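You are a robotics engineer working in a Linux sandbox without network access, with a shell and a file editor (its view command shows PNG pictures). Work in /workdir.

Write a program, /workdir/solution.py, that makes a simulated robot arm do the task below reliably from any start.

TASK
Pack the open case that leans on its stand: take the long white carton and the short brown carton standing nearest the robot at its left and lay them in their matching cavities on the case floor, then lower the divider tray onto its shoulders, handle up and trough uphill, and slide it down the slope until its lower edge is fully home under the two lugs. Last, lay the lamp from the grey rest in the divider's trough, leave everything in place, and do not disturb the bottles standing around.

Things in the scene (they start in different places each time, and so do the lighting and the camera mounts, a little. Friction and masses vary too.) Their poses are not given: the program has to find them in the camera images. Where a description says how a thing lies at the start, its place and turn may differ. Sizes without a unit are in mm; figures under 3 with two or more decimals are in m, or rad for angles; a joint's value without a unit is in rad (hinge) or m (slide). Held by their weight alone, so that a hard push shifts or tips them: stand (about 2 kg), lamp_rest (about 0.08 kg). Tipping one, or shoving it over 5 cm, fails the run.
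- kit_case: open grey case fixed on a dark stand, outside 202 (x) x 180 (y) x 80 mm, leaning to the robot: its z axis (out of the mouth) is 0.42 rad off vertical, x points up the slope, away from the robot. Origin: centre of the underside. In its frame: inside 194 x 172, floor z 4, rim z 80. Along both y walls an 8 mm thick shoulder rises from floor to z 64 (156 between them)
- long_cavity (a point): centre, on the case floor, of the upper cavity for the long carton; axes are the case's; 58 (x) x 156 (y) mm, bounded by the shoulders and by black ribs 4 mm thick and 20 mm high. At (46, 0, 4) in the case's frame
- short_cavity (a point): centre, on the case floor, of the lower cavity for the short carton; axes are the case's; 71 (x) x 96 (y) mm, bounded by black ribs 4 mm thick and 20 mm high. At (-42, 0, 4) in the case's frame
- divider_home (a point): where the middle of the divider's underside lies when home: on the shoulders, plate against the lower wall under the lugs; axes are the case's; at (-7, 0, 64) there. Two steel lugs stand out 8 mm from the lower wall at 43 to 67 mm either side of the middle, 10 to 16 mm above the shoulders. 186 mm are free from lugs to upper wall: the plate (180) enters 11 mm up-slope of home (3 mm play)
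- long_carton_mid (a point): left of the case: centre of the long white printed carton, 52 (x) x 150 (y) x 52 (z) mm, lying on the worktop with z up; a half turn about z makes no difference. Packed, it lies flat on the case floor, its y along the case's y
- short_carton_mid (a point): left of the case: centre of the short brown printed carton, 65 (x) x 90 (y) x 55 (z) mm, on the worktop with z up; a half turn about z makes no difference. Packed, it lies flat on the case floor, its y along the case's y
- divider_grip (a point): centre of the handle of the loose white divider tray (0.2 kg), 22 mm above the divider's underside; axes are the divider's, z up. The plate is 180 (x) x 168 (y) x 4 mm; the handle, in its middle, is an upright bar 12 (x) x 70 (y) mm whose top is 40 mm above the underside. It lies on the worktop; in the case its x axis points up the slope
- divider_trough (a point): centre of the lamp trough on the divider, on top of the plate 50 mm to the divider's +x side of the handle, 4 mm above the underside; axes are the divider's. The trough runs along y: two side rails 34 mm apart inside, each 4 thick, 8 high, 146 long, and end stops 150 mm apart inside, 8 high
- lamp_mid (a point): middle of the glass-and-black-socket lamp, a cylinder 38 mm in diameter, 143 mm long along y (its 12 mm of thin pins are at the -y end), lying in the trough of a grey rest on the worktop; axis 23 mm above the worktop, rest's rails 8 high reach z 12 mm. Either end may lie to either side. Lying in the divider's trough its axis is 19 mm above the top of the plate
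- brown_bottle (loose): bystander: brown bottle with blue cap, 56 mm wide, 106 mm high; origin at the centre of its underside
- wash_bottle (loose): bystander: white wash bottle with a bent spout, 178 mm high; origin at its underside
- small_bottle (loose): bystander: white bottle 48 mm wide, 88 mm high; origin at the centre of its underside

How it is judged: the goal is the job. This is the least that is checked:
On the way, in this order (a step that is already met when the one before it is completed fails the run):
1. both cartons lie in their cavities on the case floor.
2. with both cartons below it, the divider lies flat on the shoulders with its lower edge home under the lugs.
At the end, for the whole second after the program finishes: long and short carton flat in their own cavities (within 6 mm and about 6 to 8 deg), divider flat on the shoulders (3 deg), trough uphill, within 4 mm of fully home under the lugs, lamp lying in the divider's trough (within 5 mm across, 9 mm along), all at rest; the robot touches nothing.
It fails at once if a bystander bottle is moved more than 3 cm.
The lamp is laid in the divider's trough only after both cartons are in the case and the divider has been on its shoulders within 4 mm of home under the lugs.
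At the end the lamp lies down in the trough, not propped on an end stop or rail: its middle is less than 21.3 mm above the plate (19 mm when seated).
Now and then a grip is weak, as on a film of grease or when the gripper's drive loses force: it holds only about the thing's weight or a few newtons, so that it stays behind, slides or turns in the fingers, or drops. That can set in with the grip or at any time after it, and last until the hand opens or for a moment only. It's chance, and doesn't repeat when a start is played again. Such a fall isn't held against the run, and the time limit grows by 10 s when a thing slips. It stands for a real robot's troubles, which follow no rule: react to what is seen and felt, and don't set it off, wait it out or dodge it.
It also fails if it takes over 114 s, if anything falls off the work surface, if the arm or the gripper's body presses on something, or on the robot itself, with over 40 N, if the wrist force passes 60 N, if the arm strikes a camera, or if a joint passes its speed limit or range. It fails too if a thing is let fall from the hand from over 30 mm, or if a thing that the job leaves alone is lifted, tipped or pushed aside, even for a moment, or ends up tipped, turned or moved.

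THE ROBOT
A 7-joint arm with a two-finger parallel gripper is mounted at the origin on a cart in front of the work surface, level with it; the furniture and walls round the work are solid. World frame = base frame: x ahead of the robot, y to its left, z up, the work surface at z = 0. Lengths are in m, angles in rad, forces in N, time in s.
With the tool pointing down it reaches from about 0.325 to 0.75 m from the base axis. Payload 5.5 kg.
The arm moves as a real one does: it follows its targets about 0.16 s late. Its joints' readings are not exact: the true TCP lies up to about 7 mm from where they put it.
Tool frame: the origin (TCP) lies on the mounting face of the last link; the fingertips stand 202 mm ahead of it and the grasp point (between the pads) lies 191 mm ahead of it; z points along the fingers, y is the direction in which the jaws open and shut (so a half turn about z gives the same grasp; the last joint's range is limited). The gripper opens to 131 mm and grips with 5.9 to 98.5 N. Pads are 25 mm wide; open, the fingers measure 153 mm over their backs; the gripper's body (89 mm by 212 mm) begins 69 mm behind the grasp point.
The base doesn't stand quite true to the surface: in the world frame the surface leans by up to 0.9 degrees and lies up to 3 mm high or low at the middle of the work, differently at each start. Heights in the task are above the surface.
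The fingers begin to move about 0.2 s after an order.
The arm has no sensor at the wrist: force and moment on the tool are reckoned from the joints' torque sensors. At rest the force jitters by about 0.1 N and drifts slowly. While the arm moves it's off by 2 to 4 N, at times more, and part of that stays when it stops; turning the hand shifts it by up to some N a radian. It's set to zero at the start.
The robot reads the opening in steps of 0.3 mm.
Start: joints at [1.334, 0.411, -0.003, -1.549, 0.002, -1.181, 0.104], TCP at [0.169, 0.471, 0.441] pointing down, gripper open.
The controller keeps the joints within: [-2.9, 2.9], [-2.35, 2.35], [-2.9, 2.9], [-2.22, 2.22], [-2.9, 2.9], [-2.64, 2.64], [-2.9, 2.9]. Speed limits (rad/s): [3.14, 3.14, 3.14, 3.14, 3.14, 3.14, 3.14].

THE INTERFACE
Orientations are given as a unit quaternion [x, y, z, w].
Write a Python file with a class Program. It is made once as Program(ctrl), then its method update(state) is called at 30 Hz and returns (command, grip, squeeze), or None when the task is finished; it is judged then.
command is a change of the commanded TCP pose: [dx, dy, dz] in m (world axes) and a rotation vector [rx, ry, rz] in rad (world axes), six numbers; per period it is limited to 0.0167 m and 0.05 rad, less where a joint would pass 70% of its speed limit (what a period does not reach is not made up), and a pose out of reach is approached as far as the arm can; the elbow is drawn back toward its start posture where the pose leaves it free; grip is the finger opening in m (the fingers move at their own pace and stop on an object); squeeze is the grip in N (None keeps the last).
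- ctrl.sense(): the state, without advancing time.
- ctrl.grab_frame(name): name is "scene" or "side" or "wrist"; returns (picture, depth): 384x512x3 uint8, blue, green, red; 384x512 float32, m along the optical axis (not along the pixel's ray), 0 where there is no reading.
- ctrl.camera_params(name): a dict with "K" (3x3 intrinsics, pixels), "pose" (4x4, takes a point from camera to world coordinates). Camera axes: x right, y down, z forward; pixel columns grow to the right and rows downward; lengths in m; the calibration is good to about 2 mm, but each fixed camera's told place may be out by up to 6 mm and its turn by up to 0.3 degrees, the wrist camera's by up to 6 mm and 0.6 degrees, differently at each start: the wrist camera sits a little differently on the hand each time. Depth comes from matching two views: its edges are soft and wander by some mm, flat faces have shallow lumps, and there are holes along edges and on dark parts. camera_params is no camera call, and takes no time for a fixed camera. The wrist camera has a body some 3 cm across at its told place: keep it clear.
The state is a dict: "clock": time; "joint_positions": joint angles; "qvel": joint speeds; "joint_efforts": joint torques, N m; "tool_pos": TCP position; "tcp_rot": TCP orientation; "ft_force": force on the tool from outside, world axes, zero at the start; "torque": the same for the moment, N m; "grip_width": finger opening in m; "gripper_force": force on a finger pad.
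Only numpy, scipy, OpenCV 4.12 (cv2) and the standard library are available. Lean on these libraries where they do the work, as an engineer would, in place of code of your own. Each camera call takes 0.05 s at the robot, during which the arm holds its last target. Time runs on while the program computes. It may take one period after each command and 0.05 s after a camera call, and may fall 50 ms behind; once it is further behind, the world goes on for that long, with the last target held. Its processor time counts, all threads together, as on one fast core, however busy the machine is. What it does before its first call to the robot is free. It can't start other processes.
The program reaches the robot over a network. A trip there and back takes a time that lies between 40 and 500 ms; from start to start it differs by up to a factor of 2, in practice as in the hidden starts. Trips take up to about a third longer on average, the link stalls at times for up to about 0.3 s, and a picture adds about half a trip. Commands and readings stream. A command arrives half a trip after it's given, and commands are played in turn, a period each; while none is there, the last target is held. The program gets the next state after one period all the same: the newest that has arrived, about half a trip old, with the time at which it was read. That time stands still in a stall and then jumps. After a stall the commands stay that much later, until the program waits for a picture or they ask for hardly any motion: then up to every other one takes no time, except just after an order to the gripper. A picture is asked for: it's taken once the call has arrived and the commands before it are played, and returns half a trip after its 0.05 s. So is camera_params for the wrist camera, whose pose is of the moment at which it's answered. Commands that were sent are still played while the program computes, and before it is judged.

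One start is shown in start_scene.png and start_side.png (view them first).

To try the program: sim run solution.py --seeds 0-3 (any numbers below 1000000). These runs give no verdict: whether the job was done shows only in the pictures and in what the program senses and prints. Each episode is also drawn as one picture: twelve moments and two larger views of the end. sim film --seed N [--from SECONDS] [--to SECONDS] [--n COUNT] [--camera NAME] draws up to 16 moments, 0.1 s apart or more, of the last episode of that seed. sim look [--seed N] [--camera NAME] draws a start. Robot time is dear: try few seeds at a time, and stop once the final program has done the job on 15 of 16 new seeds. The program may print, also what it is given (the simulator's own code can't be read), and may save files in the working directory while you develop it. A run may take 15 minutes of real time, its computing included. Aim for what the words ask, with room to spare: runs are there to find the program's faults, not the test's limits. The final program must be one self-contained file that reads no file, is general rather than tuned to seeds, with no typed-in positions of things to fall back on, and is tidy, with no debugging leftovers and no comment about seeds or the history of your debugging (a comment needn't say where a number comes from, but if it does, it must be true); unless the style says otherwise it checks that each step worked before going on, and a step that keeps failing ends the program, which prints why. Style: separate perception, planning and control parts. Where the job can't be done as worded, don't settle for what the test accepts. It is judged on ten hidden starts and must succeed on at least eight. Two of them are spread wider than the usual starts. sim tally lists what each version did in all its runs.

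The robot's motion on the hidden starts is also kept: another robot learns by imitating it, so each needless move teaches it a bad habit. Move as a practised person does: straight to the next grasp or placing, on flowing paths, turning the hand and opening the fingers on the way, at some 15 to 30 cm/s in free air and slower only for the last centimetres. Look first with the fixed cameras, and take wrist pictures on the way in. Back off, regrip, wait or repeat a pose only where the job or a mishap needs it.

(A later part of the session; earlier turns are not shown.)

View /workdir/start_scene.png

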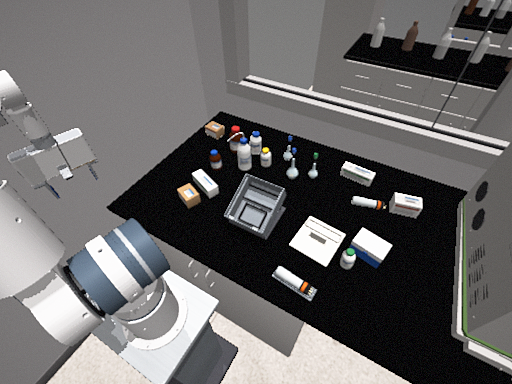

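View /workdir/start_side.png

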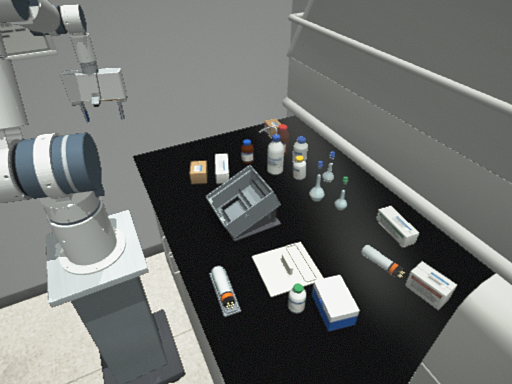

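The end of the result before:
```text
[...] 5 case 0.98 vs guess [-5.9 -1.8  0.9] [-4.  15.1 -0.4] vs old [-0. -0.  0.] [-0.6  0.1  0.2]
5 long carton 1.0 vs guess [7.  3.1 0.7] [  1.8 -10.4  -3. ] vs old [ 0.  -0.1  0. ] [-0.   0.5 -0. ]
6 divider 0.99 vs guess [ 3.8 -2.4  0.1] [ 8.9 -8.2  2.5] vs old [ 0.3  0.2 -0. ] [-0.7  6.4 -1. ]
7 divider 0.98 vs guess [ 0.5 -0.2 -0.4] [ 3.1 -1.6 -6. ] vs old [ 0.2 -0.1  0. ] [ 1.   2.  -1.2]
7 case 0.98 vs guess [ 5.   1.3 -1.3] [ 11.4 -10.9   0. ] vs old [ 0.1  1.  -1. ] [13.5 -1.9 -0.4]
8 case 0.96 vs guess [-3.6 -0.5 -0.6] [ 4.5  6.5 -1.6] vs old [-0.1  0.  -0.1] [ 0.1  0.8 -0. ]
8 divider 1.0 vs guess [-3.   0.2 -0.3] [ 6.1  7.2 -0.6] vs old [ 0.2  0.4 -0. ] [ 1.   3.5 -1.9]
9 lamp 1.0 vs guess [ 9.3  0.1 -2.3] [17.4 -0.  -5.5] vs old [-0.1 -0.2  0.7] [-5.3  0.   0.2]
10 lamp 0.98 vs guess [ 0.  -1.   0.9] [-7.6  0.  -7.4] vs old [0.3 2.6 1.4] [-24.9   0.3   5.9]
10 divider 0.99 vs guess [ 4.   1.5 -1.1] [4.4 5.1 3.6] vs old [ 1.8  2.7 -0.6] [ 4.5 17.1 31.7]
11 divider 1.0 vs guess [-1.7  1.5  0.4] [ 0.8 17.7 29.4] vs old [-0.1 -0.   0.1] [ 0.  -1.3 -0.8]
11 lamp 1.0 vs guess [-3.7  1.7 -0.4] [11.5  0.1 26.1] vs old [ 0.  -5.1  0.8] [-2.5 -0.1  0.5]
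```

```bash
cd /workdir; sim run dev/wrap.py --seeds 7-10 > data/log1.txt; grep -vE "^ +(fit|t=)" data/log1.txt; grep -E "fit" data/log1.txt | awk '{for(i=1;i<=NF;i++) if($i=="score") print $(i+1),$2}' | sort -n | head
```

```text
seed 7: ran (41.35 s, 1.32 s of it while the program computed)
  peaks (forces smoothed over 0.04 s; joint_speed as a share of its limit): {'wrist_N': 27.17, 'joint_speed': 0.65}
  printed:
          grasp short carton cost 0.00 at [ 0.  0. 11.] z [ 0.  0. -1.] open 89 0.03s
          grasp short carton cost 0.00 at [ 0.  0. 11.] z [ 0.  0. -1.] open 89 0.03s
    short carton: it met something on the way in
    short carton: in place, off by -2.4, 2.5, -0.4 mm and 0.006 rad
          grasp long carton cost 1.05 at [ 0. 30. 20.] z [ 0.  0. -1.] open 76 0.21s
          grasp long carton cost 0.68 at [ 0. 15. 20.] z [ 0.  0. -1.] open 76 0.17s
    long carton: it met something on the way in
    long carton: in place, off by -2.6, 3.2, 0.5 mm and 0.004 rad
          grasp divider cost 0.00 at [ 0.  0. 23.] z [ 0.  0. -1.] open 36 0.02s
          grasp divider cost 0.00 at [ 0.  0. 23.] z [ 0.  0. -1.] open 36 0.02s
    Stopped: the case is not where it was.
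    saved 511_10
seed 8: ran (49.02 s, 1.29 s of it while the program computed)
  peaks (forces smoothed over 0.04 s; joint_speed as a share of its limit): {'wrist_N': 21.34, 'joint_speed': 0.39}
  printed:
          grasp short carton cost 0.33 at [ 0.  0. 21.] z [ 0.  0. -1.] open 89 0.05s
          grasp short carton cost 0.33 at [ 0.  0. 21.] z [ 0.  0. -1.] open 89 0.04s
    short carton: in place, off by -0.8, 1.3, -0.3 mm and 0.005 rad
          grasp long carton cost 0.00 at [ 0.  0. 11.] z [ 0.  0. -1.] open 76 0.03s
          grasp long carton cost 0.00 at [ 0.  0. 11.] z [ 0.  0. -1.] open 76 0.02s
    long carton: it slipped out of the fingers
    long carton: carrying on from where it lies
          grasp long carton cost 0.00 at [ 0.  0. 11.] z [ 0.  0. -1.] open 76 0.03s
          grasp long carton cost 0.00 at [ 0.  0. 11.] z [ 0.  0. -1.] open 76 0.03s
    long carton: in place, off by -2.7, 3.6, 0.6 mm and 0.005 rad
          grasp divider cost 0.00 at [ 0.  0. 23.] z [ 0.  0. -1.] open 36 0.02s
          grasp divider cost 0.00 at [ 0.  0. 23.] z [ 0.  0. -1.] open 36 0.01s
    divider: in place, off by 0.2, -0.1, 0.4 mm and 0.003 rad
          grasp lamp cost 0.00 at [0. 0. 3.] z [ 0.  0. -1.] open 60 0.02s
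          grasp lamp cost 0.00 at [0. 0. 3.] z [ 0.  0. -1.] open 60 0.02s
    lamp: in place, off by -2.2, 1.0, -0.6 mm and 0.008 rad
    The case is packed.
    saved 564_21
seed 9: ran (40.45 s, 1.03 s of it while the program computed)
  peaks (forces smoothed over 0.04 s; joint_speed as a share of its limit): {'wrist_N': 18.66, 'joint_speed': 0.35}
  printed:
          grasp short carton cost 0.00 at [ 0.  0. 11.] z [ 0.  0. -1.] open 89 0.02s
          grasp short carton cost 0.00 at [ 0.  0. 11.] z [ 0.  0. -1.] open 89 0.03s
    short carton: in place, off by -2.4, 1.1, -0.2 mm and 0.008 rad
          grasp long carton cost 0.00 at [ 0.  0. 11.] z [ 0.  0. -1.] open 76 0.03s
          grasp long carton cost 0.00 at [ 0.  0. 11.] z [ 0.  0. -1.] open 76 0.03s
    long carton: it slipped out of the fingers
    long carton: carrying on from where it lies
          grasp long carton cost 0.00 at [ 0.  0. 11.] z [ 0.  0. -1.] open 76 0.03s
          grasp long carton cost 0.00 at [ 0.  0. 11.] z [ 0.  0. -1.] open 76 0.02s
    long carton: in place, off by -2.7, 3.5, 0.7 mm and 0.006 rad
          grasp divider cost 0.00 at [ 0.  0. 23.] z [ 0.  0. -1.] open 36 0.02s
          grasp divider cost 0.00 at [ 0.  0. 23.] z [ 0.  0. -1.] open 36 0.02s
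    Stopped: the case is not where it was.
    saved 595_-19
seed 10: ran (44.28 s, 1.26 s of it while the program computed)
  peaks (forces smoothed over 0.04 s; joint_speed as a share of its limit): {'wrist_N': 16.18, 'joint_speed': 0.4}
  printed:
          grasp short carton cost 0.00 at [ 0.  0. 11.] z [ 0.  0. -1.] open 89 0.02s
          grasp short carton cost 0.00 at [ 0.  0. 11.] z [ 0.  0. -1.] open 89 0.03s
    short carton: in place, off by -2.3, 1.5, -0.2 mm and 0.004 rad
          grasp long carton cost 0.00 at [ 0.  0. 11.] z [ 0.  0. -1.] open 76 0.02s
          grasp long carton cost 0.00 at [ 0.  0. 11.] z [ 0.  0. -1.] open 76 0.03s
    long carton: in place, off by -2.6, 1.3, 0.5 mm and 0.005 rad
          grasp divider cost 0.00 at [ 0.  0. 23.] z [ 0.  0. -1.] open 36 0.02s
          grasp divider cost 0.60 at [ 0.  0. 23.] z [ 0.   0.3 -1. ] open 36 0.04s
    divider: in place, off by 0.2, 0.8, 0.7 mm and 0.004 rad
          grasp lamp cost 0.00 at [0. 0. 3.] z [ 0.  0. -1.] open 60 0.02s
          grasp lamp cost 0.60 at [0. 0. 7.] z [ 0.   0.3 -1. ] open 60 0.04s
    lamp: in place, off by -2.1, 1.4, -0.7 mm and 0.013 rad
    The case is packed.
    saved 606_38
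seed 7 drawn, picture: /workdir/pics/film_22_7.png
seed 8 drawn, picture: /workdir/pics/film_22_8.png
seed 9 drawn, picture: /workdir/pics/film_22_9.png
seed 10 drawn, picture: /workdir/pics/film_22_10.png
4 run
0.56 case
0.68 case
0.93 case
0.93 case
0.94 case
0.95 case
0.96 case
0.96 case
0.96 case
0.96 lamp
```

```bash
cd /workdir; sed -n '/^seed 7: ran/,/^seed 8: ran/p;/^seed 9: ran/,/^seed 10: ran/p' data/log1.txt | grep -v grasp; python3 dev/fp.py 511_10 564_21 595_-19; python3 dev/show.py 511_10 1,5,7,10; mv pics/a.png pics/a1.png;  python3 dev/show.py 595_-19 5,6,8,9
```

View /workdir/pics/b.png

View /workdir/pics/a.png

```text
seed 7: ran (41.35 s, 1.32 s of it while the program computed)
  peaks (forces smoothed over 0.04 s; joint_speed as a share of its limit): {'wrist_N': 27.17, 'joint_speed': 0.65}
  printed:
       t=2.76 look [ 0.2 -0.1  0.2] w 89.0 q [0.86, 0.67, 0.08, -1.42, -0.05, -1.06, -0.57]
          fit short carton score 1.00 moved [-3.9 -7.5  2.6] [-14.2   7.2 -18. ]
       t=7.51 look [ 0.3 -0.1  0. ] w 65.0 q [0.84, 0.38, -0.58, -2.22, 0.15, -0.22, -1.27]
          fit short carton score 0.99 moved [-0.1  0.9  0. ] [ 8.9 -4.4 -0.3]
          fit case score 0.99 moved [ 2.3 -1.9  0. ] [ 5.1 -7.  -7.5]
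    short carton: it met something on the way in
       t=10.56 look [ 0.2 -0.3 -0.1] w 65.0 q [0.88, 0.43, -0.66, -2.16, 0.37, -0.26, -1.48]
          fit short carton score 0.99 moved [-0.   1.8  2.9] [232.7   3.9   9.7]
          fit case score 0.99 moved [-0.2 -0.9  0.5] [ 8.5 -0.7 16. ]
       t=14.33 look [-4.9  2.6 -3.7] w 75.1 q [0.36, 0.21, -0.37, -2.19, 0.61, -0.39, -2.01]
          fit case score 0.99 moved [ 0.6 -1.9  3. ] [-4.9  1.5 -3.9]
          fit short carton score 1.00 moved [ 2.4 -2.5 -2.4] [-4.3  4.3 -2. ]
    short carton: in place, off by -2.4, 2.5, -0.4 mm and 0.006 rad
       t=16.88 look [-2.1  0.8  0.7] w 76.1 q [0.46, 0.99, 0.01, -0.77, -0.07, -1.41, -1.14]
          fit long carton score 1.00 moved [7.  8.4 0.1] [ 11.2 -11.2 -22.5]
       t=21.70 look [0. 0. 0.] w 51.9 q [0.67, 0.34, -0.42, -2.04, -0.18, -0.43, -1.01]
          fit long carton score 0.98 moved [ 0.4 -0.6 -1.3] [ 59.2 -11.6   8.4]
          fit case score 0.98 moved [-1.6  2.3 -3.3] [ 2.4 -5.6  3.9]
    long carton: it met something on the way in
       t=24.69 look [0.2 0.2 0. ] w 51.9 q [0.58, 0.32, -0.39, -2.03, -0.03, -0.41, -1.2]
          fit long carton score 0.99 moved [ 0.1 -0.1  0.1] [-2.7  5.3  0.1]
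          fit case score 0.99 moved [ 0.3 -0.1 -0.1] [4.4 0.1 1. ]
       t=27.86 look [ 0.5  1.1 -1. ] w 61.9 q [0.75, 0.39, -0.52, -2.0, -0.02, -0.42, -1.15]
          fit case score 0.99 moved [-0.6  0.1  1.4] [-2.9  5.5  0.3]
          fit long carton score 1.00 moved [-2.6  3.2 -1.5] [ 1.1 -4.3 -0.2]
          fit short carton score 1.00 moved [ 0.  -0.2  0.5] [14.  -6.4 16.9]
    long carton: in place, off by -2.6, 3.2, 0.5 mm and 0.004 rad
       t=30.65 look [0.5 0.6 1.4] w 36.1 q [-0.59, 0.86, 0.11, -1.1, -0.09, -1.18, -2.25]
          fit divider score 1.00 moved [ 8.1 -3.4  2.5] [  5.8 -20.    9.2]
       t=35.53 look [-0.7 -0.1 -0.4] w 11.9 q [0.4, 0.27, -0.34, -2.17, 0.07, -0.29, -1.44]
          fit divider score 0.98 moved [ 0.3 -0.6  0.1] [-0.2 -0.4  2.7]
          fit case score 0.97 moved [ 0.3 -0.9 -1.8] [ 3.3 -3.6  0. ]
       t=39.83 look [-0.8  0.4 -1.8] w 21.9 q [0.77, 0.34, -0.57, -2.14, 0.15, -0.31, -1.35]
          fit case score 0.56 moved [ 1.6 -6.8  2.6] [ 1.8 -1.5 -1.3]
    Stopped: the case is not where it was.
    saved 511_10
seed 8: ran (49.02 s, 1.29 s of it while the program computed)
seed 9: ran (40.45 s, 1.03 s of it while the program computed)
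  peaks (forces smoothed over 0.04 s; joint_speed as a share of its limit): {'wrist_N': 18.66, 'joint_speed': 0.35}
  printed:
       t=3.42 look [ 0.4 -0.   0.1] w 89.0 q [0.63, 0.81, 0.17, -1.14, -0.13, -1.2, -0.79]
          fit short carton score 0.99 moved [6.4 3.5 0.3] [  0.7   6.7 -11.5]
       t=8.57 look [ 0.7 -0.1  0. ] w 65.0 q [0.05, 0.31, -0.06, -2.09, 0.22, -0.33, -1.89]
          fit short carton score 0.98 moved [ 0.4 -1.4  0.2] [-0.2  2.2 -3.7]
          fit case score 0.99 moved [ 4.  -5.3 -0.7] [ -1.9   7.8 -18. ]
       t=11.91 look [-0.7  0.4 -1.6] w 75.1 q [0.11, 0.31, -0.14, -2.04, 0.26, -0.4, -1.92]
          fit case score 0.99 moved [-4.   0.7  1.2] [-0.8  8.7  1.4]
          fit short carton score 0.99 moved [-2.4  1.1 -2.2] [-0.8 -7.6 -1.8]
    short carton: in place, off by -2.4, 1.1, -0.2 mm and 0.008 rad
       t=14.79 look [ 0.3 -0.3  0.6] w 76.1 q [1.02, 0.54, -0.05, -1.69, 0.03, -0.91, -0.82]
          fit long carton score 0.99 moved [ 4.2  6.  -1.3] [8.7 3.3 8.2]
    long carton: it slipped out of the fingers
    long carton: carrying on from where it lies
       t=18.90 look [ 1.  -1.2  0.2] w 76.1 q [1.0, 0.55, -0.03, -1.67, 0.03, -0.92, -0.83]
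          fit long carton score 1.00 moved [18.2 -3.   0.2] [-1.1  2.8 15.9]
       t=24.13 look [ 0.  -0.  -0.1] w 51.9 q [0.09, 0.42, -0.09, -1.8, 0.15, -0.53, -1.79]
          fit long carton score 0.99 moved [ 0.3 -3.  -0.7] [ 1.  11.9  1.8]
          fit case score 0.98 moved [ 4.2  1.3 -2.1] [  4.9 -14.4   0.7]
       t=27.48 look [ 0.7  0.3 -0.8] w 61.9 q [0.1, 0.38, -0.11, -1.81, 0.18, -0.53, -1.8]
          fit case score 0.98 moved [-4.2  0.5  1.5] [1.1 8.9 0.5]
          fit long carton score 1.00 moved [-2.7  3.5 -1.3] [-4.4 -4.5  1.3]
          fit short carton score 1.00 moved [-0.2  0.1  0.7] [-8.3 18.4 11.2]
    long carton: in place, off by -2.7, 3.5, 0.7 mm and 0.006 rad
       t=29.88 look [0.8 0.2 0.8] w 36.1 q [-0.49, 0.75, 0.0, -1.33, -0.0, -1.06, -1.99]
          fit divider score 1.00 moved [ 7.8 -4.5  1.9] [ 4.6  1.4 -5.6]
       t=34.41 look [ 0.1 -0.2 -0.1] w 11.9 q [-0.1, 0.37, -0.01, -1.91, 0.21, -0.47, -1.96]
          fit divider score 0.97 moved [ 0.6 -1.4  0.6] [-0.5 -1.9 -2.2]
          fit case score 0.99 moved [ 5.4 -1.7 -0.8] [-2.5 -7.4  0. ]
       t=38.92 look [ 0.5  0.1 -0.2] w 21.9 q [0.1, 0.34, -0.13, -1.95, 0.22, -0.46, -1.87]
          fit case score 0.68 moved [-3.1 -4.4  2. ] [-0.7  4.2 -0.5]
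    Stopped: the case is not where it was.
    saved 595_-19
seed 10: ran (44.28 s, 1.26 s of it while the program computed)
```

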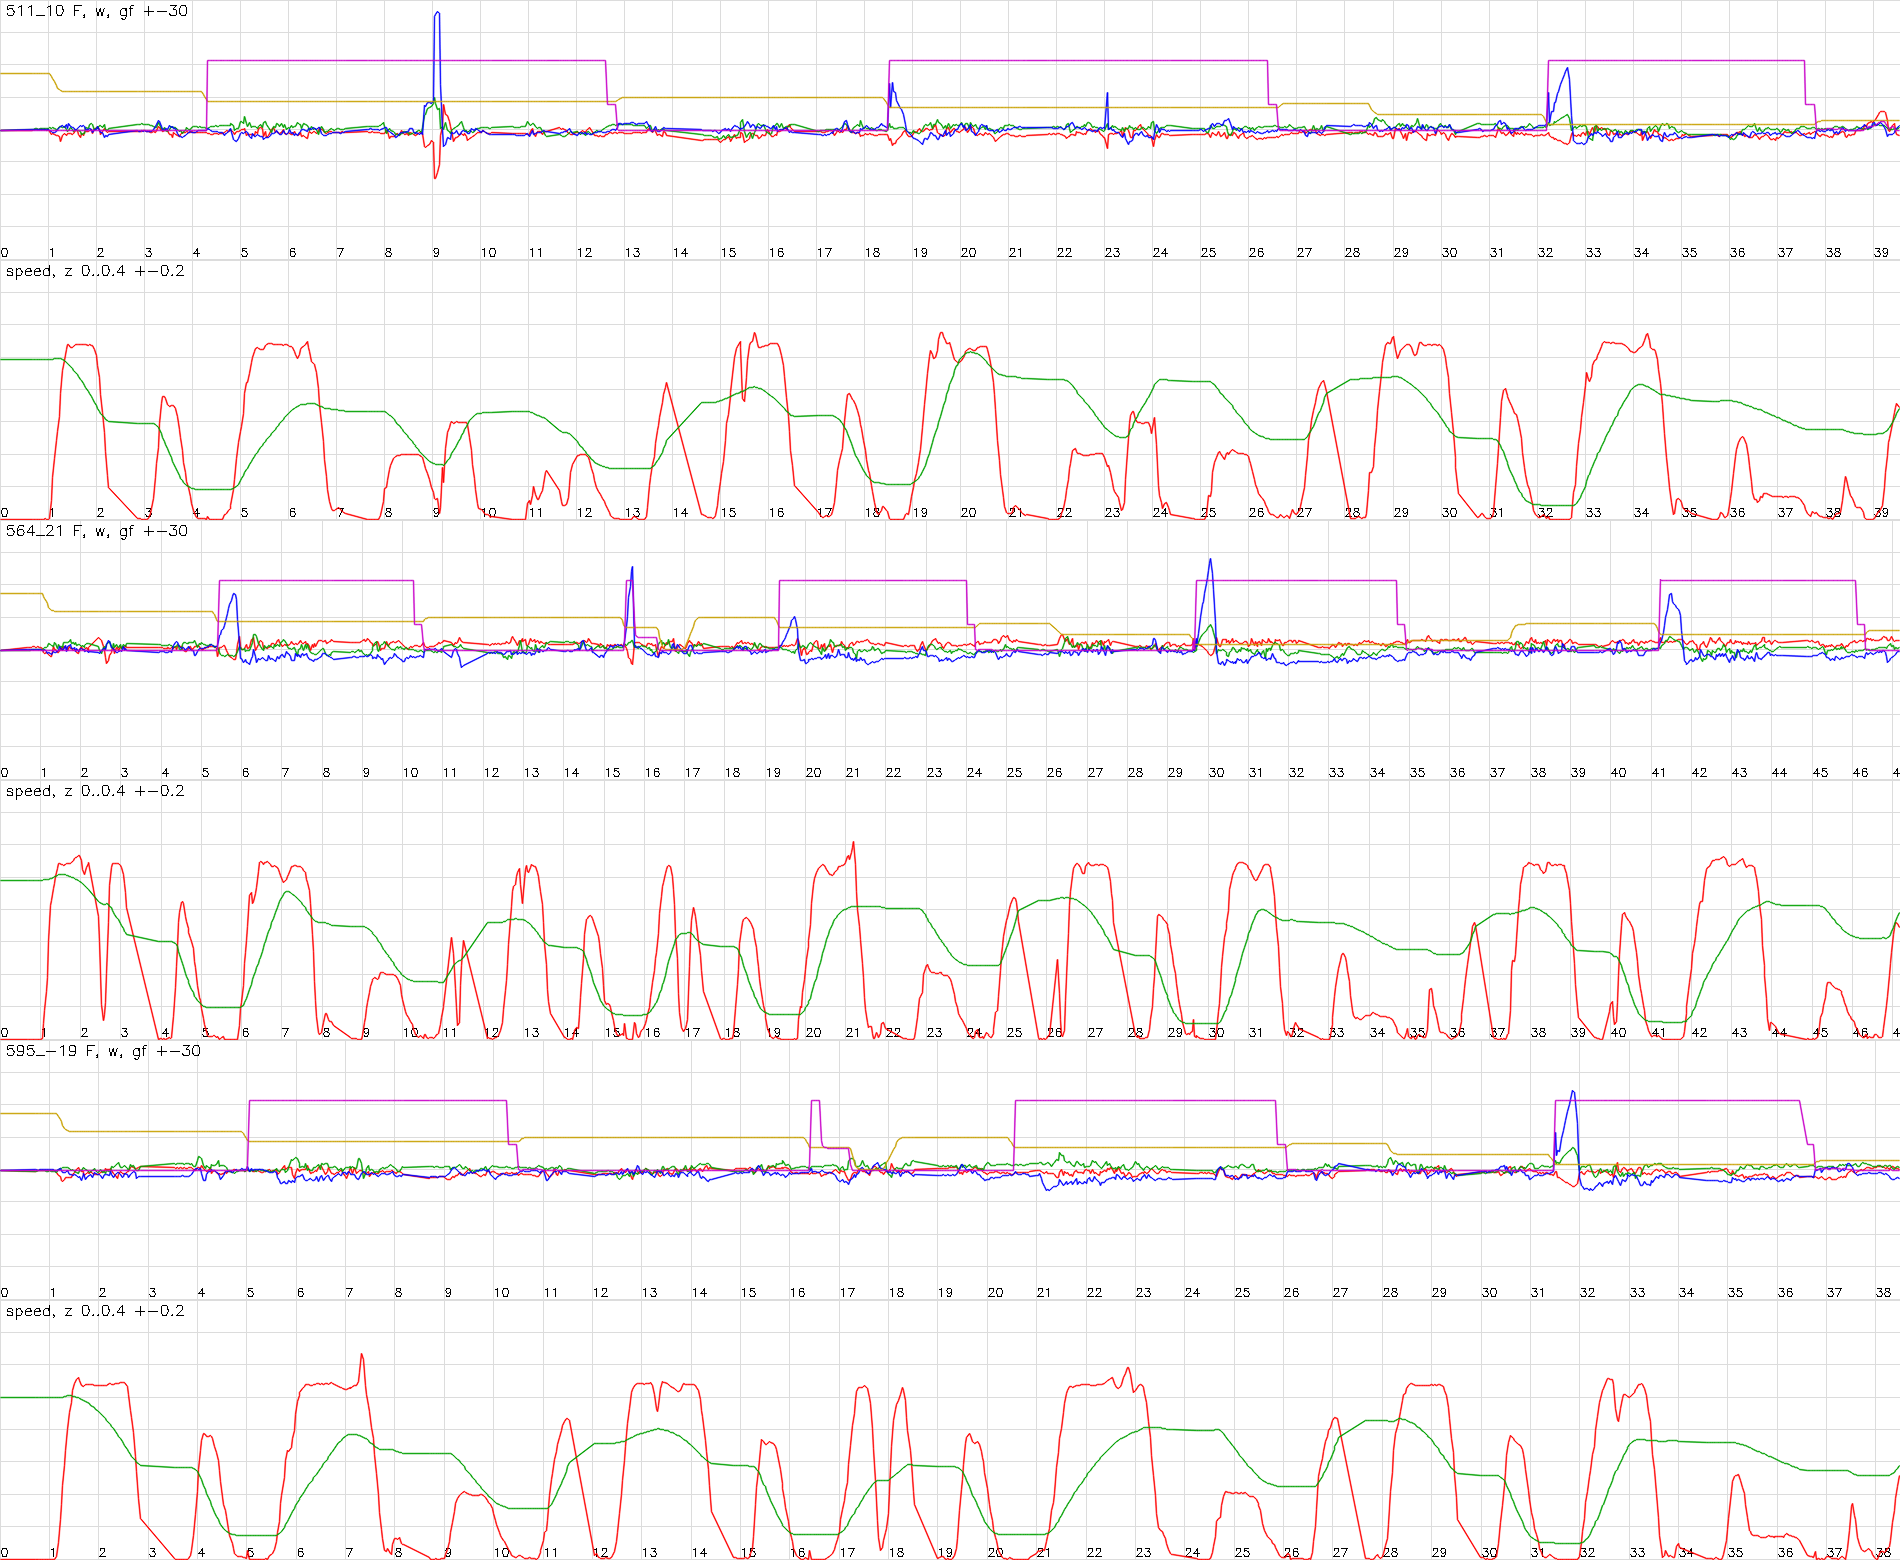

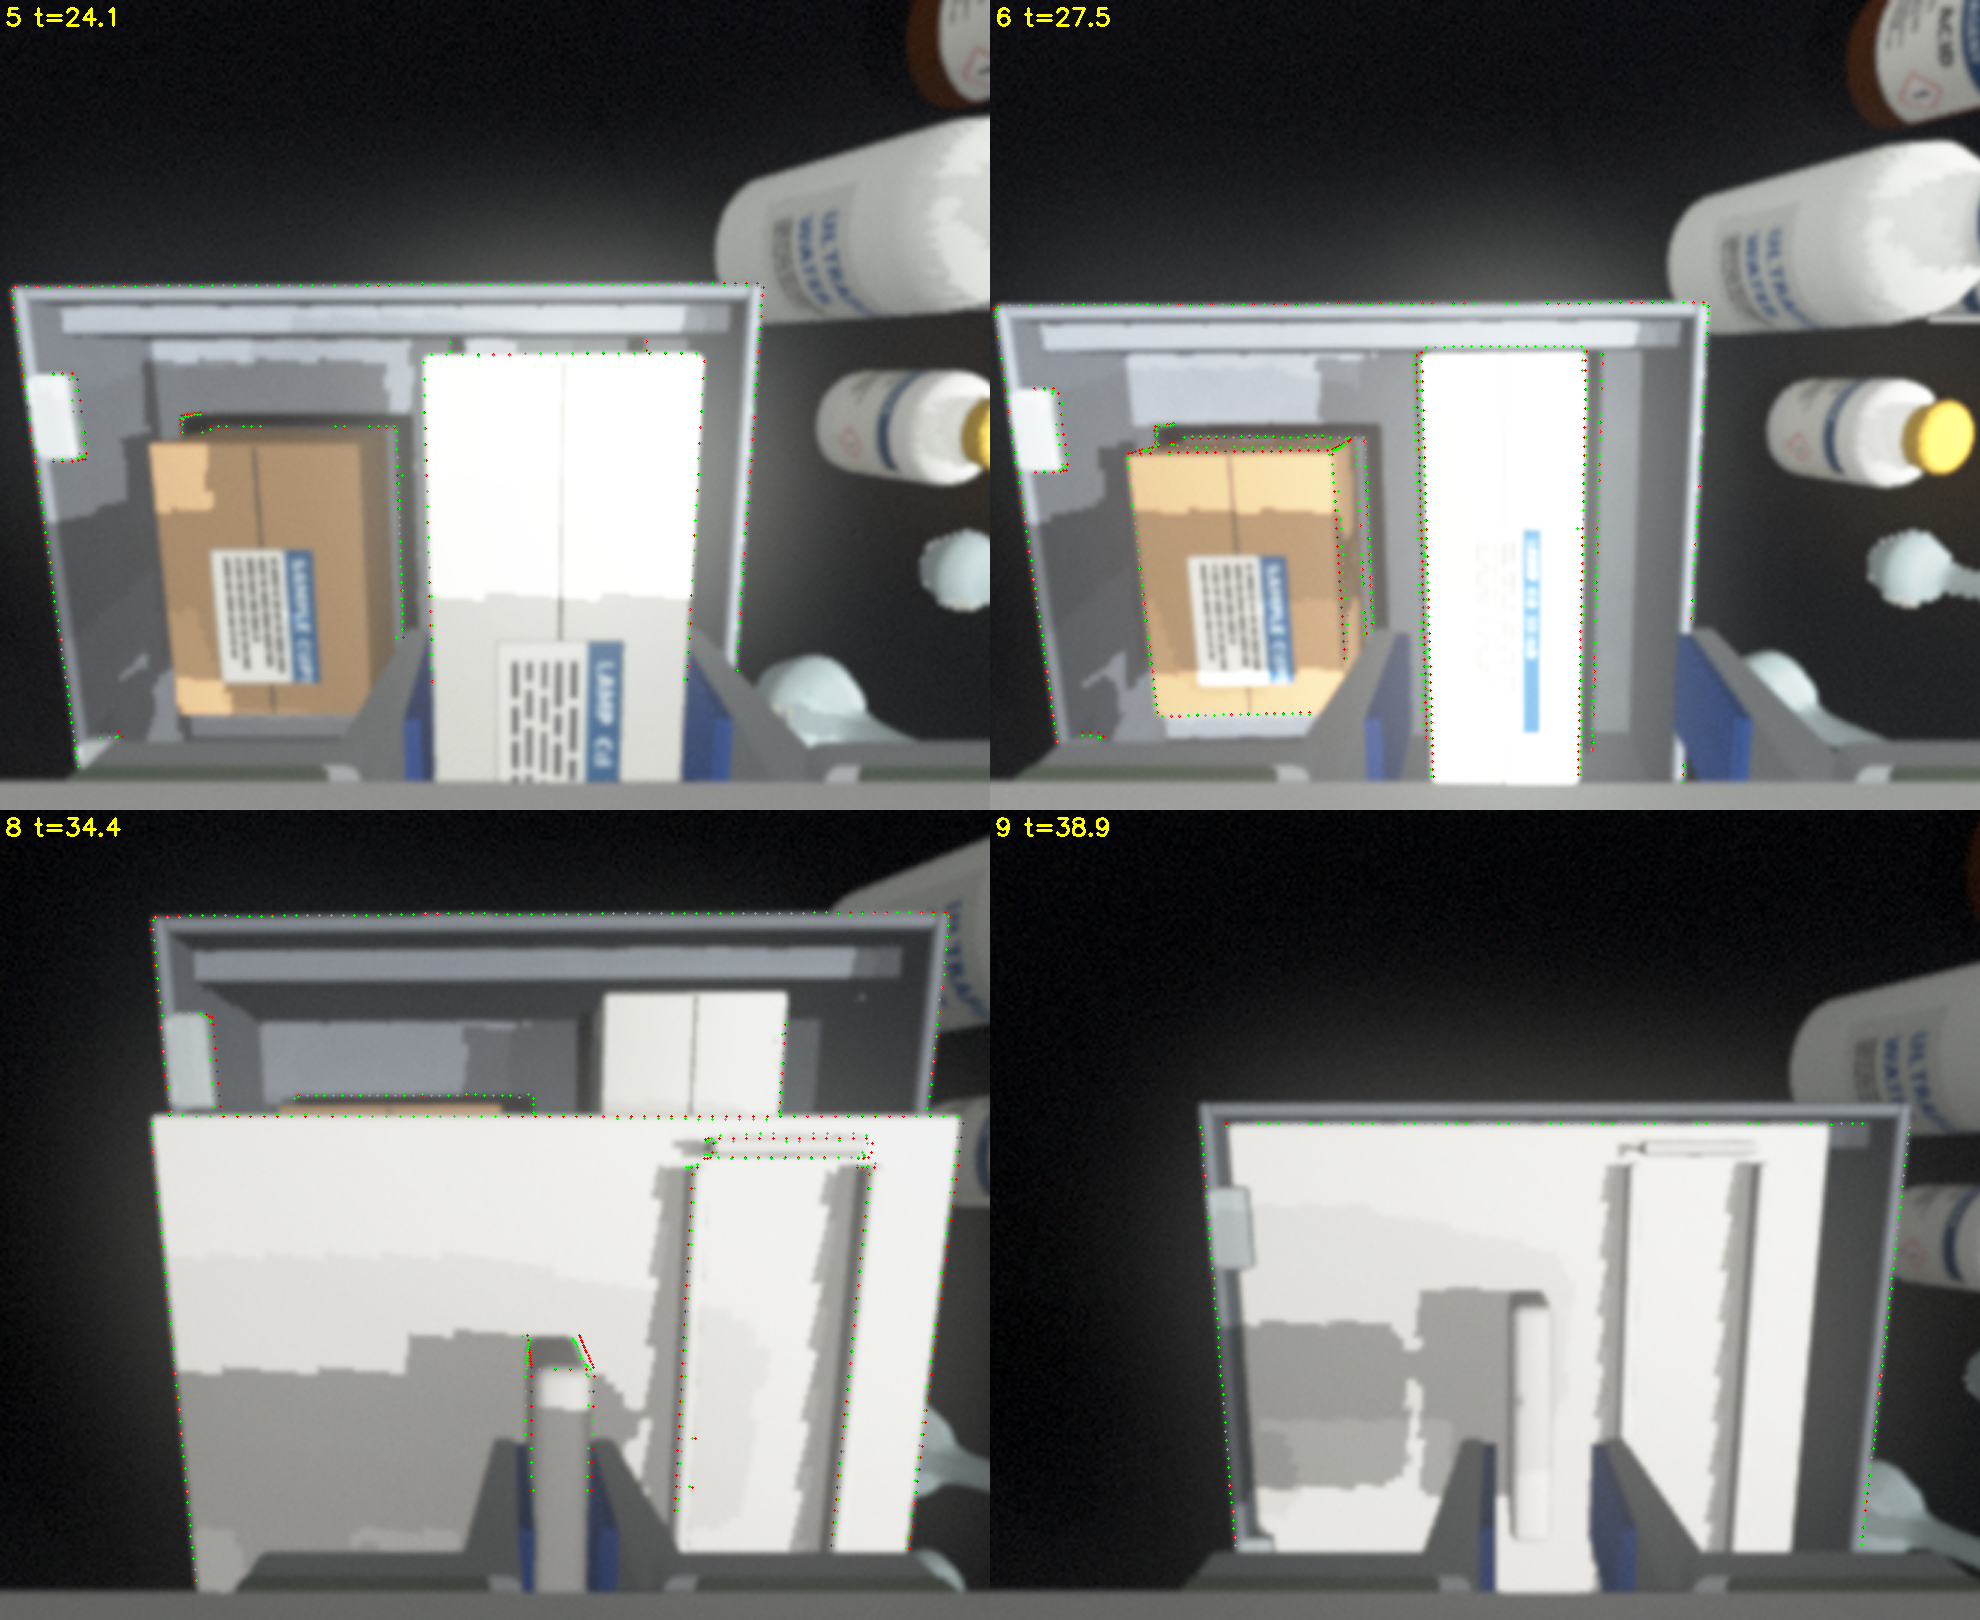

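```bash
cd /workdir; sed -i "s/round(st\['gripper_force'\],1))/round(st['gripper_force'],1),'rot',rotation_between(T,H)@C[:3,:3]*1000,np.round(st['joint_positions'],2).tolist())/" dev/tl.py; python3 dev/tl.py 511_10 7.5 9.2;echo; python3 dev/tl.py 511_10 21.7 23.3; echo; python3 dev/tl.py 511_10 31.7 33.0; sed -n '/^seed 10: ran/,$p' data/log1.txt | tail -22
```

```text
7.67 [-43.    2.  138.3] [-42.9   2.1 139.5] F [-0.5  0.7  0.4] 0.0 65.0 16.0 rot [-2.6  1.3  0.8] [0.84, 0.38, -0.58, -2.22, 0.15, -0.22, -1.27]
7.75 [-42.6   1.5 134.4] [-42.9   2.  139.5] F [-0.5  0.8  0.3] 0.0 65.0 16.0 rot [-7.5  5.2  3.3] [0.84, 0.38, -0.58, -2.22, 0.15, -0.22, -1.27]
7.81 [-42.3   1.  128.1] [-42.9   2.  139.5] F [-0.5  0.7  0.3] 0.0 65.0 16.0 rot [-12.4   9.    5.8] [0.84, 0.38, -0.58, -2.22, 0.15, -0.22, -1.27]
7.88 [-42.1   0.8 121.3] [-42.9   2.  139.4] F [-0.6  0.8  0.5] 0.0 65.0 16.0 rot [-14.4  10.5   6.9] [0.84, 0.38, -0.58, -2.22, 0.15, -0.22, -1.27]
7.92 [-42.1   0.8 114.6] [-42.8   2.  139.4] F [-0.8  1.   0.5] 0.0 65.0 16.0 rot [-14.3  10.2   7.3] [0.84, 0.38, -0.58, -2.22, 0.15, -0.22, -1.27]
8.01 [-42.1   0.8 107.9] [-41.8   0.2 138.7] F [-0.5  0.8  0.9] 0.0 65.0 16.0 rot [-13.7   6.5   5.4] [0.83, 0.38, -0.58, -2.22, 0.16, -0.21, -1.29]
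8.07 [-42.1   0.8 101.3] [-41.4  -1.8 136.1] F [-0.3 -0.2  0. ] 0.0 65.0 16.0 rot [-11.6   2.7   0.9] [0.81, 0.39, -0.57, -2.22, 0.19, -0.2, -1.32]
8.13 [-42.1   0.8  94.6] [-41.1  -2.  131.9] F [-1.6 -0.2  0.2] 0.0 65.0 16.0 rot [-8.1  0.2 -1.9] [0.79, 0.39, -0.56, -2.22, 0.22, -0.19, -1.36]
8.21 [-42.1   0.8  87.9] [-41.   -2.3 125. ] F [-1.9 -0.9 -0.5] 0.0 65.0 16.0 rot [-5.6 -1.7 -4.7] [0.75, 0.4, -0.53, -2.22, 0.25, -0.17, -1.4]
8.28 [-42.1   0.8  81.3] [-40.8  -2.8 117.7] F [-1.3 -1.2 -1. ] 0.0 65.0 16.0 rot [-5.1 -2.4 -5.5] [0.72, 0.41, -0.51, -2.22, 0.28, -0.15, -1.43]
8.35 [-42.1   0.8  74.6] [-40.8  -3.  111. ] F [-0.2 -0.9 -0.5] 0.0 65.0 16.0 rot [-5.2 -2.6 -5.6] [0.69, 0.43, -0.48, -2.22, 0.3, -0.14, -1.46]
8.40 [-42.1   0.8  67.9] [-40.8  -3.1 106. ] F [-1.  -0.4 -0.2] 0.0 65.0 16.0 rot [-5.3 -2.6 -5.6] [0.67, 0.44, -0.47, -2.22, 0.32, -0.13, -1.48]
8.47 [-42.1   0.8  61.5] [-40.8  -3.2  98.4] F [-0.8 -0.7 -0. ] 0.0 65.0 16.0 rot [-5.5 -2.7 -5.5] [0.64, 0.45, -0.44, -2.22, 0.34, -0.11, -1.51]
8.53 [-42.1   0.8  56.1] [-40.8  -3.2  92.6] F [-0.3 -1.1  0.4] 0.0 65.0 16.0 rot [-5.6 -2.7 -5.4] [0.62, 0.46, -0.42, -2.22, 0.35, -0.1, -1.53]
8.62 [-42.1   0.8  52.4] [-40.7  -3.3  84.2] F [-1.  -0.7  0.2] 0.0 65.0 16.0 rot [-5.7 -2.7 -5.2] [0.58, 0.47, -0.39, -2.22, 0.37, -0.08, -1.55]
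8.66 [-42.1   0.8  49.9] [-40.7  -3.3  80. ] F [-1.3 -0.8 -0.1] 0.0 65.0 16.0 rot [-5.8 -2.6 -5.1] [0.57, 0.48, -0.38, -2.22, 0.38, -0.07, -1.57]
8.74 [-42.1   0.8  47.6] [-40.7  -3.3  71.6] F [-0.9 -0.1 -0.8] 0.0 65.0 16.0 rot [-5.9 -2.6 -5.1] [0.54, 0.49, -0.35, -2.22, 0.4, -0.05, -1.59]
8.79 [-42.1   0.8  45.8] [-40.7  -3.4  66.7] F [-1.3  0.5 -0.6] 0.0 65.0 16.0 rot [-6.1 -2.4 -5.1] [0.52, 0.5, -0.33, -2.22, 0.41, -0.04, -1.6]
8.86 [-42.1   0.8  48.9] [-40.9  -3.3  60.8] F [-1.7  3.2  6.7] 0.0 65.0 16.0 rot [-6.1 -1.8 -5.3] [0.5, 0.51, -0.31, -2.22, 0.42, -0.02, -1.61]
8.94 [-42.    0.9  58.3] [-40.8  -2.   54.9] F [-1.   4.7  7.3] 0.0 65.0 16.0 rot [-4.3 -1.9 -3.5] [0.48, 0.52, -0.29, -2.22, 0.42, -0.01, -1.63]
9.02 [-42.    0.9  68.3] [-40.4  -1.5  51.3] F [-0.3  5.7  7.7] 0.0 65.0 16.0 rot [-3.5 -2.8 -2.3] [0.46, 0.53, -0.28, -2.22, 0.43, 0.0, -1.63]
9.07 [-41.9   1.   78.3] [-39.9  -1.7  49.6] F [ 0.2  5.  29.1] 0.0 65.0 16.0 rot [-3.6 -4.  -2.1] [0.46, 0.53, -0.27, -2.22, 0.43, 0.01, -1.64]
9.14 [-41.8   1.   88.3] [-38.6  -2.4  48.1] F [ 3.3  4.1 27.9] 0.0 65.0 16.0 rot [-4.5 -6.7 -3. ] [0.45, 0.53, -0.27, -2.22, 0.43, 0.01, -1.64]

21.84 [ 46.1  13.6 152.7] [ 46.   13.2 154. ] F [-0.7  0.5  0.8] 0.0 51.9 16.0 rot [-0.5  0.3  0.2] [0.67, 0.34, -0.42, -2.04, -0.18, -0.43, -1.01]
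21.90 [ 46.1  14.5 148.5] [ 46.   13.2 154. ] F [-0.7  0.5  1. ] 0.0 51.9 16.0 rot [-2.   0.8  0.9] [0.67, 0.34, -0.42, -2.04, -0.18, -0.43, -1.01]
21.98 [ 46.   15.8 141.8] [ 46.   13.2 154. ] F [-0.7  0.5  0.8] 0.0 51.9 16.0 rot [-4.   1.4  1.9] [0.67, 0.34, -0.42, -2.04, -0.18, -0.43, -1.01]
22.05 [ 46.   16.6 134.5] [ 46.   13.2 154. ] F [-0.6  0.5  0.9] 0.0 51.9 16.0 rot [-5.3  1.7  2.5] [0.67, 0.34, -0.42, -2.04, -0.18, -0.43, -1.01]
22.11 [ 46.   16.8 127.7] [ 46.1  13.4 153.7] F [-0.7  0.5  1. ] 0.0 51.9 16.0 rot [-5.2  1.5  2.6] [0.67, 0.34, -0.42, -2.04, -0.18, -0.43, -1.01]
22.18 [ 46.   16.8 121. ] [ 46.5  14.2 152.6] F [-1.4  0.1  1. ] 0.0 51.9 16.0 rot [-4.   0.1  3. ] [0.67, 0.34, -0.42, -2.04, -0.17, -0.43, -1.02]
22.24 [ 46.   16.8 114.3] [ 47.7  15.  149.8] F [-1.1  1.5  1.5] 0.0 51.9 16.0 rot [-2.4 -3.1  2.3] [0.67, 0.35, -0.42, -2.04, -0.17, -0.42, -1.02]
22.29 [ 46.   16.8 107.7] [ 48.5  14.6 146.2] F [-0.3 -0.7  1.8] 0.0 51.9 16.0 rot [-2.5 -4.8 -0.1] [0.66, 0.36, -0.42, -2.04, -0.17, -0.4, -1.02]
22.38 [ 46.   16.8 101. ] [ 47.5  16.  136.6] F [-1.   0.3  0.9] 0.0 51.9 16.0 rot [-1.5 -2.6  0.2] [0.65, 0.38, -0.41, -2.04, -0.16, -0.38, -1.03]
22.44 [46.  16.8 94.3] [ 46.8  16.5 130.5] F [-0.3  0.8  0.9] 0.0 51.9 16.0 rot [-1.1 -1.1  0.5] [0.64, 0.39, -0.4, -2.04, -0.15, -0.37, -1.03]
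22.51 [46.  16.8 87.7] [ 46.5  16.7 123.8] F [-0.8  0.7  0.6] 0.0 51.9 16.0 rot [-1.  -0.5  0.3] [0.63, 0.41, -0.4, -2.04, -0.15, -0.35, -1.03]
22.57 [46.  16.8 81. ] [ 46.5  16.6 117.1] F [-0.7  1.1  0.9] 0.0 51.9 16.0 rot [-0.9 -0.5 -0.1] [0.62, 0.42, -0.39, -2.04, -0.14, -0.33, -1.04]
22.64 [46.  16.8 74.3] [ 46.5  16.6 110.5] F [-0.3  1.6  0.1] 0.0 51.9 16.0 rot [-0.7 -0.4 -0.3] [0.61, 0.44, -0.39, -2.04, -0.14, -0.32, -1.04]
22.71 [46.  16.8 68.1] [ 46.4  16.7 103.8] F [ 0.1  1.4 -0.2] 0.0 51.9 16.0 rot [-0.4 -0.3 -0.3] [0.6, 0.46, -0.38, -2.04, -0.13, -0.3, -1.05]
22.77 [46.  16.8 63.1] [46.  16.7 97.1] F [-0.3  0.7  0. ] 0.0 51.9 16.0 rot [-0.5  0.3 -0.2] [0.59, 0.47, -0.37, -2.04, -0.12, -0.28, -1.05]
22.85 [46.  16.8 59.7] [45.2 16.5 89.5] F [-0.3  0.6 -0.3] 0.0 51.9 16.0 rot [-0.7  1.4 -0.2] [0.58, 0.49, -0.37, -2.04, -0.12, -0.27, -1.06]
22.92 [46.  16.8 57.2] [44.3 16.1 82.8] F [-0.7 -0.1  1. ] 0.0 51.9 16.0 rot [-1.1  2.7 -0.1] [0.57, 0.51, -0.36, -2.04, -0.11, -0.25, -1.07]
22.98 [46.  16.8 55. ] [43.3 15.8 76.9] F [-1.4 -0.4  1.3] 0.0 51.9 16.0 rot [-1.7  4.2 -0.2] [0.57, 0.52, -0.36, -2.04, -0.11, -0.24, -1.07]
23.05 [46.  16.8 54.7] [43.7 16.  70. ] F [-0.4  1.2  9.7] 0.0 51.9 16.0 rot [-1.6  3.7  0. ] [0.56, 0.54, -0.36, -2.04, -0.1, -0.22, -1.08]
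23.11 [46.  16.9 61.5] [44.4 16.3 65.4] F [-0.6  0.2  0.8] 0.0 51.9 16.0 rot [-1.1  2.7 -0. ] [0.55, 0.55, -0.35, -2.04, -0.09, -0.21, -1.08]
23.18 [46.1 16.9 71.5] [44.9 16.5 60.9] F [-0.9  0.5  0.5] 0.0 51.9 16.0 rot [-0.9  2.2 -0. ] [0.55, 0.56, -0.35, -2.03, -0.09, -0.21, -1.09]
23.24 [46.1 16.9 81.5] [45.2 16.6 58.4] F [-1.1  0.5 -0.1] 0.0 51.9 16.0 rot [-0.6  1.5 -0.1] [0.55, 0.57, -0.35, -2.03, -0.08, -0.2, -1.09]

31.77 [  58.7 -391.3  -63. ] [  61.9 -390.8  -55.2] F [-1.   0.5  0.2] 0.0 36.1 0.0 rot [ 1.7  1.5 -0. ] [-0.61, 0.98, 0.13, -1.15, -0.11, -1.01, -2.26]
31.83 [  58.7 -391.3  -63. ] [  60.6 -390.9  -58.9] F [-1.1  1.3  0.5] 0.0 36.1 0.0 rot [1.3 0.7 0.1] [-0.61, 0.98, 0.13, -1.15, -0.11, -1.0, -2.26]
31.90 [  58.9 -391.3  -62.7] [  59.7 -391.1  -61.1] F [-1.2  0.6  0.7] 0.0 36.1 0.0 rot [ 0.8  0.3 -0.1] [-0.61, 0.99, 0.13, -1.15, -0.11, -1.0, -2.26]
31.97 [  59.1 -391.3  -62.3] [  59.4 -391.3  -62. ] F [-1.   0.4  1.1] 0.0 36.1 0.0 rot [ 0.4 -0.1 -0.2] [-0.61, 0.99, 0.13, -1.15, -0.11, -0.99, -2.26]
32.02 [  59.2 -391.3  -61.9] [  59.5 -391.5  -62.3] F [-0.8  0.4  1.5] 0.0 36.1 0.0 rot [-0.  -0.6 -0.2] [-0.61, 0.99, 0.13, -1.15, -0.11, -0.99, -2.25]
32.10 [  59.3 -391.3  -61.7] [  59.5 -391.5  -62.5] F [-0.6  0.4  1.5] 0.0 35.1 0.0 rot [-0.2 -0.9 -0.2] [-0.61, 0.99, 0.13, -1.16, -0.11, -0.99, -2.25]
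32.16 [  59.3 -391.3  -61.7] [  59.2 -391.4  -62.7] F [-0.8  0.6  1.4] 0.0 26.6 0.0 rot [ 0.1 -0.5 -0.3] [-0.61, 0.99, 0.14, -1.16, -0.11, -0.99, -2.25]
32.23 [  59.3 -391.3  -61.6] [  58.8 -391.3  -62.8] F [2.8 1.7 8.1] 0.0 11.9 16.1 rot [-0.1  0.2 -1.3] [-0.61, 0.99, 0.14, -1.16, -0.11, -0.99, -2.25]
32.30 [  59.5 -391.3  -61.3] [  58.9 -391.3  -62.8] F [0.  1.2 4.6] 0.0 11.9 16.0 rot [ 0.1  0.2 -0.6] [-0.61, 0.99, 0.14, -1.16, -0.12, -0.99, -2.25]
32.37 [  60.  -391.3  -60.1] [  58.9 -391.3  -62.8] F [0.6 1.7 6.8] 0.0 11.9 16.0 rot [ 0.2  0.3 -0.6] [-0.61, 0.99, 0.14, -1.16, -0.12, -0.99, -2.25]
32.43 [  61.2 -391.3  -57.3] [  58.9 -391.4  -62.8] F [1.2 2.  8.7] 0.0 11.9 16.0 rot [ 0.2  0.4 -0.6] [-0.61, 0.99, 0.14, -1.16, -0.12, -0.99, -2.25]
32.49 [  63.3 -391.3  -52.4] [  58.9 -391.3  -62.9] F [ 1.8  2.5 10.6] 0.0 11.9 16.0 rot [ 0.3  0.5 -0.6] [-0.61, 0.99, 0.14, -1.16, -0.12, -0.99, -2.25]
32.57 [  66.6 -391.2  -45. ] [  58.9 -391.3  -62.9] F [ 2.2  2.9 13. ] 0.0 11.9 16.0 rot [ 0.3  0.7 -0.6] [-0.61, 0.99, 0.14, -1.16, -0.12, -0.99, -2.25]
32.62 [  70.8 -390.6  -35. ] [  58.9 -391.3  -62.9] F [ 2.6  3.3 14.7] 0.0 11.9 16.0 rot [ 0.4  1.4 -0.2] [-0.61, 0.99, 0.14, -1.16, -0.12, -0.99, -2.25]
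32.71 [  75.2 -388.4  -23.2] [  58.9 -391.3  -62.8] F [ 0.5 -0.1  3.4] 0.0 11.9 16.0 rot [1.  3.9 1.6] [-0.61, 0.99, 0.14, -1.16, -0.12, -0.99, -2.25]
32.77 [  78.8 -383.2  -10.5] [  58.2 -390.5  -62. ] F [-2.2  0.5 -1.5] 0.0 11.9 16.0 rot [ 4.  12.   5.2] [-0.62, 0.99, 0.14, -1.16, -0.12, -1.0, -2.25]
32.83 [  80.9 -374.6    2. ] [  58.4 -389.6  -58.7] F [-2.6  0.2 -2.2] 0.0 11.9 16.0 rot [ 7.5 24.9 12.2] [-0.62, 0.98, 0.15, -1.16, -0.12, -1.0, -2.25]
32.90 [  81.3 -362.9   13.8] [  61.3 -389.4  -50.7] F [-2.7  0.9 -2.2] 0.0 11.9 16.0 rot [ 9.4 39.3 22.2] [-0.62, 0.97, 0.15, -1.16, -0.12, -1.02, -2.25]
32.97 [  80.7 -349.2   24.8] [  65.  -389.6  -40.8] F [-1.9  1.  -2.8] 0.0 11.9 16.0 rot [10.6 55.  34.7] [-0.62, 0.95, 0.15, -1.16, -0.12, -1.03, -2.25]
       t=32.31 look [ 0.1  0.4 -0.4] w 21.9 q [-0.03, 0.3, 0.02, -1.95, 0.54, -0.5, -1.93]
          fit case score 0.95 moved [-3.9  0.6 -0.3] [6.6 9.5 2.3]
          fit divider score 0.99 moved [0.2 0.8 0.7] [-3.6 -2.  -1.7]
    divider: in place, off by 0.2, 0.8, 0.7 mm and 0.004 rad
          grasp lamp cost 0.00 at [0. 0. 3.] z [ 0.  0. -1.] open 60 0.02s
       t=34.83 look [-0.2 -0.8  0.2] w 60.1 q [-0.38, 0.53, -0.17, -1.75, 0.11, -0.86, -1.95]
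          fit lamp score 1.00 moved [ 7.7 -3.3 -4.1] [11.3  0.1 13.6]
          grasp lamp cost 0.60 at [0. 0. 7.] z [ 0.   0.3 -1. ] open 60 0.04s
       t=40.05 look [-0.2 -0.2 -0.2] w 35.6 q [-0.12, 0.33, 0.13, -1.84, 0.4, -0.57, -1.8]
          fit lamp score 0.96 moved [-0.7 -2.1 -0.5] [2.3 0.  0.7]
          fit case score 0.96 moved [ 4.2  1.3 -0.2] [ 0.7 -8.  -0.6]
       t=42.74 look [1.  0.5 0.2] w 45.9 q [-0.07, 0.34, 0.07, -1.82, 0.43, -0.58, -1.81]
          fit case score 0.93 moved [-4.9 -0.8  1.2] [-3.   9.2  1.2]
          fit lamp score 0.98 moved [-1.6  1.4 -2.2] [11.7  0.   5.1]
    lamp: in place, off by -2.1, 1.4, -0.7 mm and 0.013 rad
    The case is packed.
    saved 606_38
seed 7 drawn, picture: /workdir/pics/film_22_7.png
seed 8 drawn, picture: /workdir/pics/film_22_8.png
seed 9 drawn, picture: /workdir/pics/film_22_9.png
seed 10 drawn, picture: /workdir/pics/film_22_10.png
4 run
```

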